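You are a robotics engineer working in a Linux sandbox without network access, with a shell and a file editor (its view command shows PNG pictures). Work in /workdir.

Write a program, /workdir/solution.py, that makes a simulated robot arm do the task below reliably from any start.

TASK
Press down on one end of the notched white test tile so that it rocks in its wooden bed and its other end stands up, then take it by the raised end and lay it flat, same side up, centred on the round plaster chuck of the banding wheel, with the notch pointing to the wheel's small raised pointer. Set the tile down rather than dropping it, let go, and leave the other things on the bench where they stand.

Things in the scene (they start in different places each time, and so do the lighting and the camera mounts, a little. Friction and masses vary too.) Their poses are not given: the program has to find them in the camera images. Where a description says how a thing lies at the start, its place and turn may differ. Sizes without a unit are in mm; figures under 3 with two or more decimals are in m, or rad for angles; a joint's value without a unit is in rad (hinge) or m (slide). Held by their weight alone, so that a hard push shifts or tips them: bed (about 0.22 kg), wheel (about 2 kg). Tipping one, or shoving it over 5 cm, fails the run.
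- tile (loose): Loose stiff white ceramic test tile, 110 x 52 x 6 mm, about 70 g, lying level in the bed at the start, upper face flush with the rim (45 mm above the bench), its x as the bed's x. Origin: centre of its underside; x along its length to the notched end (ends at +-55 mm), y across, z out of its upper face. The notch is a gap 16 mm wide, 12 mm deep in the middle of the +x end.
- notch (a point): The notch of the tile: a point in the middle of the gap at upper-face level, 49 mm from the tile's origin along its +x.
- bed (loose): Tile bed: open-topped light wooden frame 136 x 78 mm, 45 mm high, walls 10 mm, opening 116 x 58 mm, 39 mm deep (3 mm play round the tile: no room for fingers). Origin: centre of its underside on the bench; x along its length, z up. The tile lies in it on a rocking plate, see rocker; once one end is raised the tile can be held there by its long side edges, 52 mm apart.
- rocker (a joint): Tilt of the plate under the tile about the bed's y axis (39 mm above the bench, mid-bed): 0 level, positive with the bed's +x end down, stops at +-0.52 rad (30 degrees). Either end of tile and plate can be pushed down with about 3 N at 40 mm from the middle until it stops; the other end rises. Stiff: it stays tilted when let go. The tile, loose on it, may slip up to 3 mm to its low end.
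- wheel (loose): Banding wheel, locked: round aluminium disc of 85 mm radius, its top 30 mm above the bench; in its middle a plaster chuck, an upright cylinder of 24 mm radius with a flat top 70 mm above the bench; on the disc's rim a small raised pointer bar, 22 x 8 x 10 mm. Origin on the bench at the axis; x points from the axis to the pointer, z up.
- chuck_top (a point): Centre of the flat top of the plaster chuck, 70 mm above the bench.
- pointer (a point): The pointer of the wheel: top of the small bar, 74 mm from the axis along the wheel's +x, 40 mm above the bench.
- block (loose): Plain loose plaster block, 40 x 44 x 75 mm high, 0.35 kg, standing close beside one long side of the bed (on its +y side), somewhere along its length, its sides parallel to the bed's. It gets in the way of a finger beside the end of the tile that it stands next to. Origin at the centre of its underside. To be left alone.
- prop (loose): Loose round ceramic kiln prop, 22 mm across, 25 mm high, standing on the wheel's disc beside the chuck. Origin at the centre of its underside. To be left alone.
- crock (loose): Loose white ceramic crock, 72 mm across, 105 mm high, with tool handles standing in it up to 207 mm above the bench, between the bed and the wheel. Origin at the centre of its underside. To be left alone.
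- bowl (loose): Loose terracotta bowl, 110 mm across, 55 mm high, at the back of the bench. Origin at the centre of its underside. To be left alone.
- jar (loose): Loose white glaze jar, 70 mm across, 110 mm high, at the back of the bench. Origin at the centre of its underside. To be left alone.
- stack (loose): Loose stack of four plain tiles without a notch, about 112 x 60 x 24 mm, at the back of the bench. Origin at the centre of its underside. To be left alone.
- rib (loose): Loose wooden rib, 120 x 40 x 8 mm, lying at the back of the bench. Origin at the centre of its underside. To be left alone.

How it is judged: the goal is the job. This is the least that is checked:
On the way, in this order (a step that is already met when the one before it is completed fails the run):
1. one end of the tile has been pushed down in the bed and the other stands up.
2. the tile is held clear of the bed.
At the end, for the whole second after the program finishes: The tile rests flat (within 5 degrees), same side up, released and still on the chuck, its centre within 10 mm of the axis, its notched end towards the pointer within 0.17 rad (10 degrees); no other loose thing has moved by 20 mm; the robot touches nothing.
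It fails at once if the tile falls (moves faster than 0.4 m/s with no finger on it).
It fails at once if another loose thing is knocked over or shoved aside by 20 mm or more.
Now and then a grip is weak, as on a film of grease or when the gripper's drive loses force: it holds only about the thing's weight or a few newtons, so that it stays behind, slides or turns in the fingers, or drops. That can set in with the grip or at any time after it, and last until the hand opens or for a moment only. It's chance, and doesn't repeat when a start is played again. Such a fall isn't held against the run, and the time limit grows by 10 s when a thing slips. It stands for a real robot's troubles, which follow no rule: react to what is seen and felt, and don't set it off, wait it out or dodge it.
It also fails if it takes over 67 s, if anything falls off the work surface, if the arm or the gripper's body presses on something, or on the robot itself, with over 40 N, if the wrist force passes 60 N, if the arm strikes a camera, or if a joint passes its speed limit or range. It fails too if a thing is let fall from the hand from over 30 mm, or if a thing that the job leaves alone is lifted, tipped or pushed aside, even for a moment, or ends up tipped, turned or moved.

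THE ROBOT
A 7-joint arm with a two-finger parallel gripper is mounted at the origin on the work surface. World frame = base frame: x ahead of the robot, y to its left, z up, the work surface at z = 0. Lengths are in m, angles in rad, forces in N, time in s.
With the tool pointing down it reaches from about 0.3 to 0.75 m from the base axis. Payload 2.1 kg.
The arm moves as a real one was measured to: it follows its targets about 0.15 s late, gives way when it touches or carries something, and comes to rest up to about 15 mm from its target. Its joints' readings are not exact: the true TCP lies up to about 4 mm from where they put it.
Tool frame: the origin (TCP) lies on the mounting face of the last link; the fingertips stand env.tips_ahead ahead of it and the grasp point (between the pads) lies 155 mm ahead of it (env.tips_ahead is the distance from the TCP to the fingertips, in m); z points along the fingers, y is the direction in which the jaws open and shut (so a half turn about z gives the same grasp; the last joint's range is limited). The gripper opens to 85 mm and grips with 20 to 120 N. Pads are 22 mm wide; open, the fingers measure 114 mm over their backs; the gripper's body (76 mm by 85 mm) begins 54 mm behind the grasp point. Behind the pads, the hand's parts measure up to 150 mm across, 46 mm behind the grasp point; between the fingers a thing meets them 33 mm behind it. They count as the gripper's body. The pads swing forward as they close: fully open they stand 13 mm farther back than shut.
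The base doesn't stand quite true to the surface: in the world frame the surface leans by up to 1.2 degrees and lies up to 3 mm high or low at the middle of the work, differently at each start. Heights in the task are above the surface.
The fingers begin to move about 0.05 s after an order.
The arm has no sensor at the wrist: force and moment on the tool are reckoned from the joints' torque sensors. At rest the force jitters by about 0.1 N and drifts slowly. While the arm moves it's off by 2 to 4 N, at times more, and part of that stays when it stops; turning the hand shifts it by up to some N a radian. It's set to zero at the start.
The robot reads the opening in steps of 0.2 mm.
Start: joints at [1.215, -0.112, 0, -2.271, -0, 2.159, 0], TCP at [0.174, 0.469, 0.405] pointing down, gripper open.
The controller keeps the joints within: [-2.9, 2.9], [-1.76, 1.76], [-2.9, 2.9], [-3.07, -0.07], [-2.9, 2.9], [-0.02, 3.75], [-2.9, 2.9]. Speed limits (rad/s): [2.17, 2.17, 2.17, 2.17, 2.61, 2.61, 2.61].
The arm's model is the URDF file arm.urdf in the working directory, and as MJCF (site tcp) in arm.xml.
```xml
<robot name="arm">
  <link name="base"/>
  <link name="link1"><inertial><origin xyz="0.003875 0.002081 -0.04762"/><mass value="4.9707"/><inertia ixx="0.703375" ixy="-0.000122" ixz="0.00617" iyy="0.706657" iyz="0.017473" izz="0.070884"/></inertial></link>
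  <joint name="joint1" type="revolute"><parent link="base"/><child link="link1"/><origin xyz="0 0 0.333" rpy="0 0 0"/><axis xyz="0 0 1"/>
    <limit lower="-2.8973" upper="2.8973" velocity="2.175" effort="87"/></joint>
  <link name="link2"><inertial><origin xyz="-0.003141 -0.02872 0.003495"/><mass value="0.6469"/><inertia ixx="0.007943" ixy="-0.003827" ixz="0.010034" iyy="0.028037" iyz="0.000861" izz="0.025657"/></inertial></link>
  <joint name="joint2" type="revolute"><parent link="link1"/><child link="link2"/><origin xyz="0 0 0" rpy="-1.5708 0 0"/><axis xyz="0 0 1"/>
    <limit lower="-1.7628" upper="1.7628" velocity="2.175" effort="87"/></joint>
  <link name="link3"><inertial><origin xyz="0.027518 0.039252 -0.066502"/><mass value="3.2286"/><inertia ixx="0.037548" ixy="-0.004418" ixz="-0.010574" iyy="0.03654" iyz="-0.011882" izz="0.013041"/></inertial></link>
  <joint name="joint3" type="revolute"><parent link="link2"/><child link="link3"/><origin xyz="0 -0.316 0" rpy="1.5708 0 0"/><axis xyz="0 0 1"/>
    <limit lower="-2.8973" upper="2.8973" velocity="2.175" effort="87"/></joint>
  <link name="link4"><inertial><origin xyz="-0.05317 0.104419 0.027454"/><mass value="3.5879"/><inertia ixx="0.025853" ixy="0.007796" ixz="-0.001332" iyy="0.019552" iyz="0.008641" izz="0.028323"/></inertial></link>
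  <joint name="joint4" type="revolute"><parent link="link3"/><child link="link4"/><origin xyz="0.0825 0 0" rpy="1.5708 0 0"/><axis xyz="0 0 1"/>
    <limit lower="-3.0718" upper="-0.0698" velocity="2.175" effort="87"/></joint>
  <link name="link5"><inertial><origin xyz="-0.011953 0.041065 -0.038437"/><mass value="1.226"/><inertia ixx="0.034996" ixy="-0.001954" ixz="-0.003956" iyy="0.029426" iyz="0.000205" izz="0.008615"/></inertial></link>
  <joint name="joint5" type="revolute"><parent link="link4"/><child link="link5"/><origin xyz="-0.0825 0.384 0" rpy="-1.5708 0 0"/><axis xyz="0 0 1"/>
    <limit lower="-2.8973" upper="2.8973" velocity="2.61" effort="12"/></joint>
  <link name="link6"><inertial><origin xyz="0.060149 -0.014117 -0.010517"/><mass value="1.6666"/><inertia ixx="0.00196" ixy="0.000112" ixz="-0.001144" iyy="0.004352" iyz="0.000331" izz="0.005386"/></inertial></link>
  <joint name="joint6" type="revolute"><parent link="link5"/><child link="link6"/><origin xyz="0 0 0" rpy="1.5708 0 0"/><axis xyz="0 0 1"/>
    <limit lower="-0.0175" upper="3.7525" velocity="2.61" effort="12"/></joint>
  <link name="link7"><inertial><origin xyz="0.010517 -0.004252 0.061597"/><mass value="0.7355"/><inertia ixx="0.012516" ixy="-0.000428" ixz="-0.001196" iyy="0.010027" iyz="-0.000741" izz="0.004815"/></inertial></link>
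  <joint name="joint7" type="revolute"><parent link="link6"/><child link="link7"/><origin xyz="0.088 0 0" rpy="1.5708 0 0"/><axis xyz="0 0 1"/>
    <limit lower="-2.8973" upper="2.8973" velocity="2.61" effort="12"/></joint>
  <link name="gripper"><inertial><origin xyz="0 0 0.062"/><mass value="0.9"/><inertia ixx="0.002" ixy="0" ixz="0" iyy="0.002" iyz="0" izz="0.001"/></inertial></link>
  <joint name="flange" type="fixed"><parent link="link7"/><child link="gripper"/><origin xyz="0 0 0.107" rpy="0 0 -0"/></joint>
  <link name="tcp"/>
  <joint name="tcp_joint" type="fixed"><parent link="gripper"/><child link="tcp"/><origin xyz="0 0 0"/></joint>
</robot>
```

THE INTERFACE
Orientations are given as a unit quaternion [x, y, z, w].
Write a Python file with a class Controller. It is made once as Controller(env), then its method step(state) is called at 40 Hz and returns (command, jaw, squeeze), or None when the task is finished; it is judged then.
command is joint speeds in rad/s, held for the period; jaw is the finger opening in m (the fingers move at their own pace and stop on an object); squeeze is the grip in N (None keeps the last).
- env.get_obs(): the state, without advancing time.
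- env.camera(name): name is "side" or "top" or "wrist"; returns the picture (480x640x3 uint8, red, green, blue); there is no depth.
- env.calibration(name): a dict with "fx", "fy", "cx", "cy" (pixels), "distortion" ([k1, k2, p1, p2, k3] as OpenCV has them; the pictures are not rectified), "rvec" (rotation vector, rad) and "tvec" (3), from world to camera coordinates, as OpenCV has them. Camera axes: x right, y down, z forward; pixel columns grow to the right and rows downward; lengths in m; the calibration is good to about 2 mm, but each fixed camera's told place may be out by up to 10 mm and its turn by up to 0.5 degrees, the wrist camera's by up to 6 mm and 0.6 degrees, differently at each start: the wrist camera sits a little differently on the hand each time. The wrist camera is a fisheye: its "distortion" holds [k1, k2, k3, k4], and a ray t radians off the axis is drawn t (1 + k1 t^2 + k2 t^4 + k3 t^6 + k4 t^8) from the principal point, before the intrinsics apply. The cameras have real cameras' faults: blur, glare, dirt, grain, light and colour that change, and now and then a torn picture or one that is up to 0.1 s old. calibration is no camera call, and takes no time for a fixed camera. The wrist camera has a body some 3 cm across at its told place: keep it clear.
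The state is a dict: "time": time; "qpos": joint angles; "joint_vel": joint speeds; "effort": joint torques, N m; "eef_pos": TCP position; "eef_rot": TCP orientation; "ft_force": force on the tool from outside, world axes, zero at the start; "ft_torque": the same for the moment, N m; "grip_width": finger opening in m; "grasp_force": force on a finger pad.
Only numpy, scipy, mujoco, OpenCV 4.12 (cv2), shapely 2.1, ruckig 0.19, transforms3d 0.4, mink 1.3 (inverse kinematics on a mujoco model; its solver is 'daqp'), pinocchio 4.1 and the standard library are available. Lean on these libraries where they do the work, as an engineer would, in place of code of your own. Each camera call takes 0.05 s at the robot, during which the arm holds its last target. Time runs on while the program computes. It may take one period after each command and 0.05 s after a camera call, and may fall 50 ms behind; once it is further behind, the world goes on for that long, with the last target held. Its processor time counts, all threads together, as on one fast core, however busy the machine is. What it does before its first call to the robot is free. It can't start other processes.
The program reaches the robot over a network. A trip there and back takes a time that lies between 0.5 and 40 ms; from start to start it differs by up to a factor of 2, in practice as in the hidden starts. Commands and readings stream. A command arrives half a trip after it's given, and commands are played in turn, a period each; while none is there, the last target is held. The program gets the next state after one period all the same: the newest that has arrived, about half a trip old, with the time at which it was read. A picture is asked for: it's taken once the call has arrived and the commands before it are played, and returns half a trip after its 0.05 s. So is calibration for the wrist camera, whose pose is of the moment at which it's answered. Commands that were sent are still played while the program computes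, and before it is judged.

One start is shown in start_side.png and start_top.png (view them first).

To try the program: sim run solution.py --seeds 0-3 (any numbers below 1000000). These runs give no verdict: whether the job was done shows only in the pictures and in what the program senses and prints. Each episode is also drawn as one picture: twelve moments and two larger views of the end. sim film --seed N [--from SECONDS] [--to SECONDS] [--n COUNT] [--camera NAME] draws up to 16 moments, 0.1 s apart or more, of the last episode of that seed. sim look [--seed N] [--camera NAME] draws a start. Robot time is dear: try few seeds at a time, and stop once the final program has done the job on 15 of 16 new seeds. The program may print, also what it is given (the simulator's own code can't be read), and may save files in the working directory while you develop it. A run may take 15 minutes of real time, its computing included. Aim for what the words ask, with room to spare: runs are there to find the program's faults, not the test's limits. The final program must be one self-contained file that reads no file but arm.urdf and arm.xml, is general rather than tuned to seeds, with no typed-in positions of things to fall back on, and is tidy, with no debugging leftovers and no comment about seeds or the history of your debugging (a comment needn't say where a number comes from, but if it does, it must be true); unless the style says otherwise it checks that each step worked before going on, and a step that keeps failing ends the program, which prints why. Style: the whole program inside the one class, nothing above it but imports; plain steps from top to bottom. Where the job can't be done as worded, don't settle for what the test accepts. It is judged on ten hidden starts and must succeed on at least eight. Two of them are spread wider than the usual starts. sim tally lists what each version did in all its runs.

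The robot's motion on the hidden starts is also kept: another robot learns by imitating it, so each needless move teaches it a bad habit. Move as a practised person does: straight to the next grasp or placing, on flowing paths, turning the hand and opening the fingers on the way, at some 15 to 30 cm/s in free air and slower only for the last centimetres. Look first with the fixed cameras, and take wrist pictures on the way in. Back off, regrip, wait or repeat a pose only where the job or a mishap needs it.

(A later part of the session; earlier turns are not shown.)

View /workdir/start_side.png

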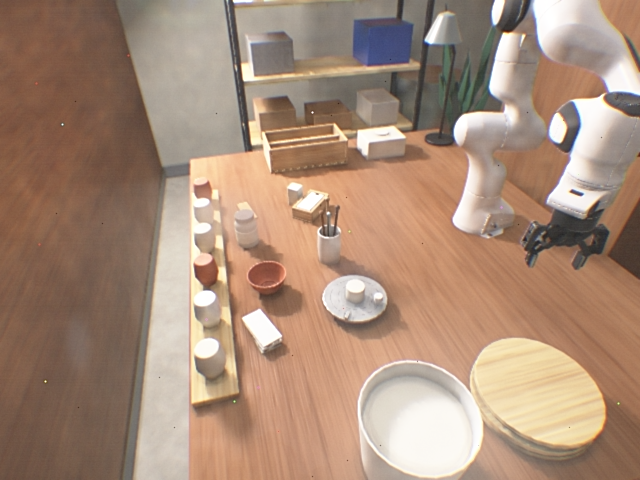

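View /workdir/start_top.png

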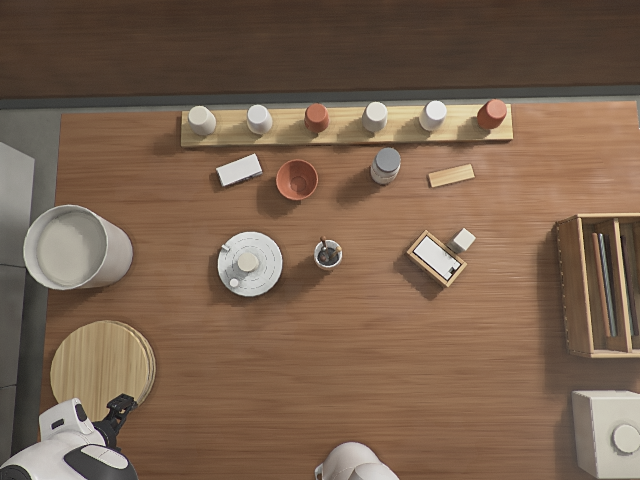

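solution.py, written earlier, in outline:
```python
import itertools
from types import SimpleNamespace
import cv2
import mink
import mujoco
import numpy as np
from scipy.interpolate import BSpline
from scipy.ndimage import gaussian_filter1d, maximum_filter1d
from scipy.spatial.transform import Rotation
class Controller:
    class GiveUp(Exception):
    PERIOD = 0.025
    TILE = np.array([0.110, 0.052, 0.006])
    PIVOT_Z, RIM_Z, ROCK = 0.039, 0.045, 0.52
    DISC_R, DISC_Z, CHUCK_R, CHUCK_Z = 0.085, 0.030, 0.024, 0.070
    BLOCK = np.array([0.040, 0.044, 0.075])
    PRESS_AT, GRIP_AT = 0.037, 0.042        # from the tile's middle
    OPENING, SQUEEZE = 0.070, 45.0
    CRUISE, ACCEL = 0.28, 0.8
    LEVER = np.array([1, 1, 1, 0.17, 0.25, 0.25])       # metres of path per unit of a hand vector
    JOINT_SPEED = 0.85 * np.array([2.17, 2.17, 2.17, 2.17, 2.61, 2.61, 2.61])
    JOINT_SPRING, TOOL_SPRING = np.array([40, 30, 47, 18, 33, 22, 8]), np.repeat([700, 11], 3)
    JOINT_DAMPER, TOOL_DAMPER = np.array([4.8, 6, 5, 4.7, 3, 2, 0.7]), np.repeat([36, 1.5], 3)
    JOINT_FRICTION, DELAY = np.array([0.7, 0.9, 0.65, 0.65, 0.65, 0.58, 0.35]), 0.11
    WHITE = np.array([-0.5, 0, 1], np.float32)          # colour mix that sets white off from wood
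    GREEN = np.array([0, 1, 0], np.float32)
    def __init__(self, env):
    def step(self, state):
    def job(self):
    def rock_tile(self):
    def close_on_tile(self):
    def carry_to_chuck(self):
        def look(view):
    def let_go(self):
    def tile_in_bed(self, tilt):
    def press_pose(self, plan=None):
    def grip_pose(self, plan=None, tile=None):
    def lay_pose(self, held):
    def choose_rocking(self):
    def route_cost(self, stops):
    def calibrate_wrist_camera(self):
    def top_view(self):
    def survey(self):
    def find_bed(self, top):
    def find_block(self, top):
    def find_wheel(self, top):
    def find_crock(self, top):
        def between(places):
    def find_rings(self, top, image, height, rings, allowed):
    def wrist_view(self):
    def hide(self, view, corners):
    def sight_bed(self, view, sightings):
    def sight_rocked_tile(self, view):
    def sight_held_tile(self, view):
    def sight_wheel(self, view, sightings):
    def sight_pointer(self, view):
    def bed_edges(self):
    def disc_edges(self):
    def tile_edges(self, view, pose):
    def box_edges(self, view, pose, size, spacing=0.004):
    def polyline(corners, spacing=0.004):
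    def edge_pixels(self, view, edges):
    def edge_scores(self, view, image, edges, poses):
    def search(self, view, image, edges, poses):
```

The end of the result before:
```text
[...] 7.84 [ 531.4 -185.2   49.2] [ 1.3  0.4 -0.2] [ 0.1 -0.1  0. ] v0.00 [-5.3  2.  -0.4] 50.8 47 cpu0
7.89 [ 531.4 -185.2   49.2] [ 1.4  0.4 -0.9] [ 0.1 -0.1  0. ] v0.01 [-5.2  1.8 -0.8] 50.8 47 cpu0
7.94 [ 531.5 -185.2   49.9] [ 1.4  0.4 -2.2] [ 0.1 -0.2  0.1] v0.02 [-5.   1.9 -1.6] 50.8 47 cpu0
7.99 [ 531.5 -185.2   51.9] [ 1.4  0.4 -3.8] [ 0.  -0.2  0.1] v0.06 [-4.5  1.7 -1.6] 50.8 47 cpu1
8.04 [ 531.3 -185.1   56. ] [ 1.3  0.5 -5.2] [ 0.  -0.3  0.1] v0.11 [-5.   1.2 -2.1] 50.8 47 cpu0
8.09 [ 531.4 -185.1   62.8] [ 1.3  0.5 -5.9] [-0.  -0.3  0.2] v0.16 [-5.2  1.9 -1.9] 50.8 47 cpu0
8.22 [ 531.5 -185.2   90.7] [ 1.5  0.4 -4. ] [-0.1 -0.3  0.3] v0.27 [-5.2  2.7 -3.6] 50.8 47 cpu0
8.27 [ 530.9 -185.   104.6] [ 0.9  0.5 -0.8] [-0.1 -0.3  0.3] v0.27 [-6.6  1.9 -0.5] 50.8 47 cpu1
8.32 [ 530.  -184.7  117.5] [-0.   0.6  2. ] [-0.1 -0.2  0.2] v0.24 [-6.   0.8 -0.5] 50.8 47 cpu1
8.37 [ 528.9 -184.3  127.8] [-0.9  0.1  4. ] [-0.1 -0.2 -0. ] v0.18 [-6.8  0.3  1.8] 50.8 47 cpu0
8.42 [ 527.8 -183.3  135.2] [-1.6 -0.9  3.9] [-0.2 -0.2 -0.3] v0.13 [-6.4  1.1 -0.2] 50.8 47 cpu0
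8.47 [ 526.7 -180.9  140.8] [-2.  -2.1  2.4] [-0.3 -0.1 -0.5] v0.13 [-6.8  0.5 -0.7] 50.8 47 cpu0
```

```bash
cd /workdir; cat > dev/crock.py <<'E'
import sys;sys.path[:0]=['/workdir','/workdir/dev']
import numpy as np,cv2,off
from solution import Controller
O=[]
for k in range(48):
    c=Controller(off.Env(k));c.survey();top=c.first_view
    row=[]
    im=c.plan_view(top,top.image,c.frame(*c.crock,.19),(.07,.07),.0007)[0][...,::-1].copy()
    for r in (40,): cv2.circle(im,(100,100),int(r/.7),(0,0,255),1)
    O.append(im)
    if k in(6,10,25,30,39,44,45):
        p=c.choose_rocking();t=c.tile_in_bed(-p.end*c.ROCK);g=c.grip_pose(p,t)
        print(k,'crock in bed',c.apply(np.linalg.inv(c.bed),np.r_[c.crock,0])[:2],'block',(np.linalg.inv(c.bed)@c.block)[:2,3],'in wheel',c.apply(np.linalg.inv(c.wheel),np.r_[c.crock,0])[:2],p.end)
        for T,w in((c.press_pose(p),0),(g,.07),(c.lay_pose(np.linalg.inv(g)@t),.07)):
            d=c.crock_distance(c.apply(T,c.hand_points(w)));print('   ',d.min().round(3),d.argmin()//27)
cv2.imwrite('pics/o.png',np.vstack([np.hstack(O[i:i+8]) for i in range(0,48,8)]))
E
python dev/crock.py; sim look --seed 30 --camera side
```

View /workdir/pics/o.png

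```text
6 crock in bed [ 0.173 -0.266] block [0.046 0.08 ] in wheel [-0.122  0.093] -1
    0.18 9
    0.186 11
    0.009 10
10 crock in bed [0.133 0.069] block [0.02  0.078] in wheel [ 0.184 -0.187] -1
    0.037 10
    0.033 11
    0.205 10
25 crock in bed [ 0.061 -0.121] block [0.028 0.07 ] in wheel [ 0.323 -0.126] -1
    0.01 9
    0.028 11
    0.29 12
30 crock in bed [-0.002 -0.104] block [-0.008  0.074] in wheel [-0.096 -0.115] 1
    -0.011 8
    -0.01 8
    0.08 12
39 crock in bed [-0.139 -0.019] block [-0.022  0.072] in wheel [0.183 0.045] 1
    0.041 10
    0.021 11
    -0.024 12
44 crock in bed [-0.179  0.283] block [0.038 0.076] in wheel [-0.116  0.102] -1
    0.238 11
    0.214 4
    0.011 8
45 crock in bed [-0.132  0.019] block [0.002 0.08 ] in wheel [0.025 0.165] -1
    0.072 11
    0.034 10
    0.069 4
picture: /workdir/pics/look_115.png
```

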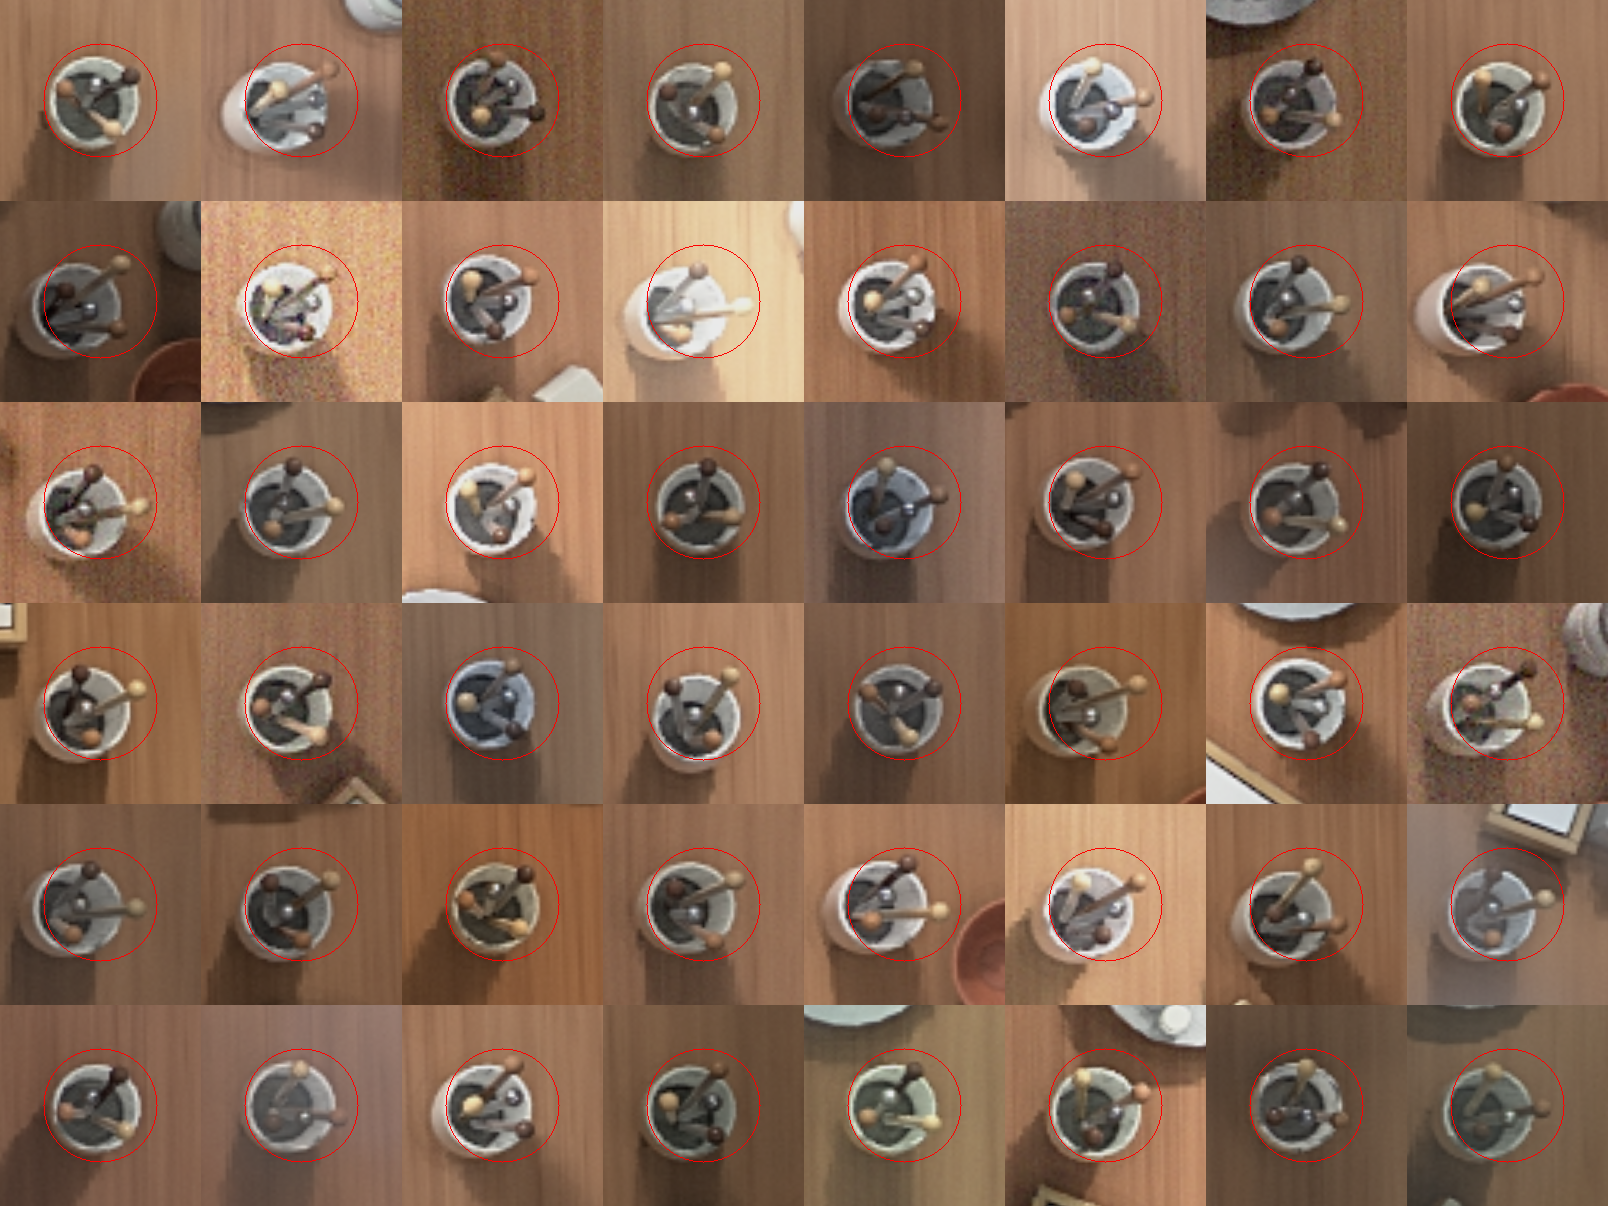

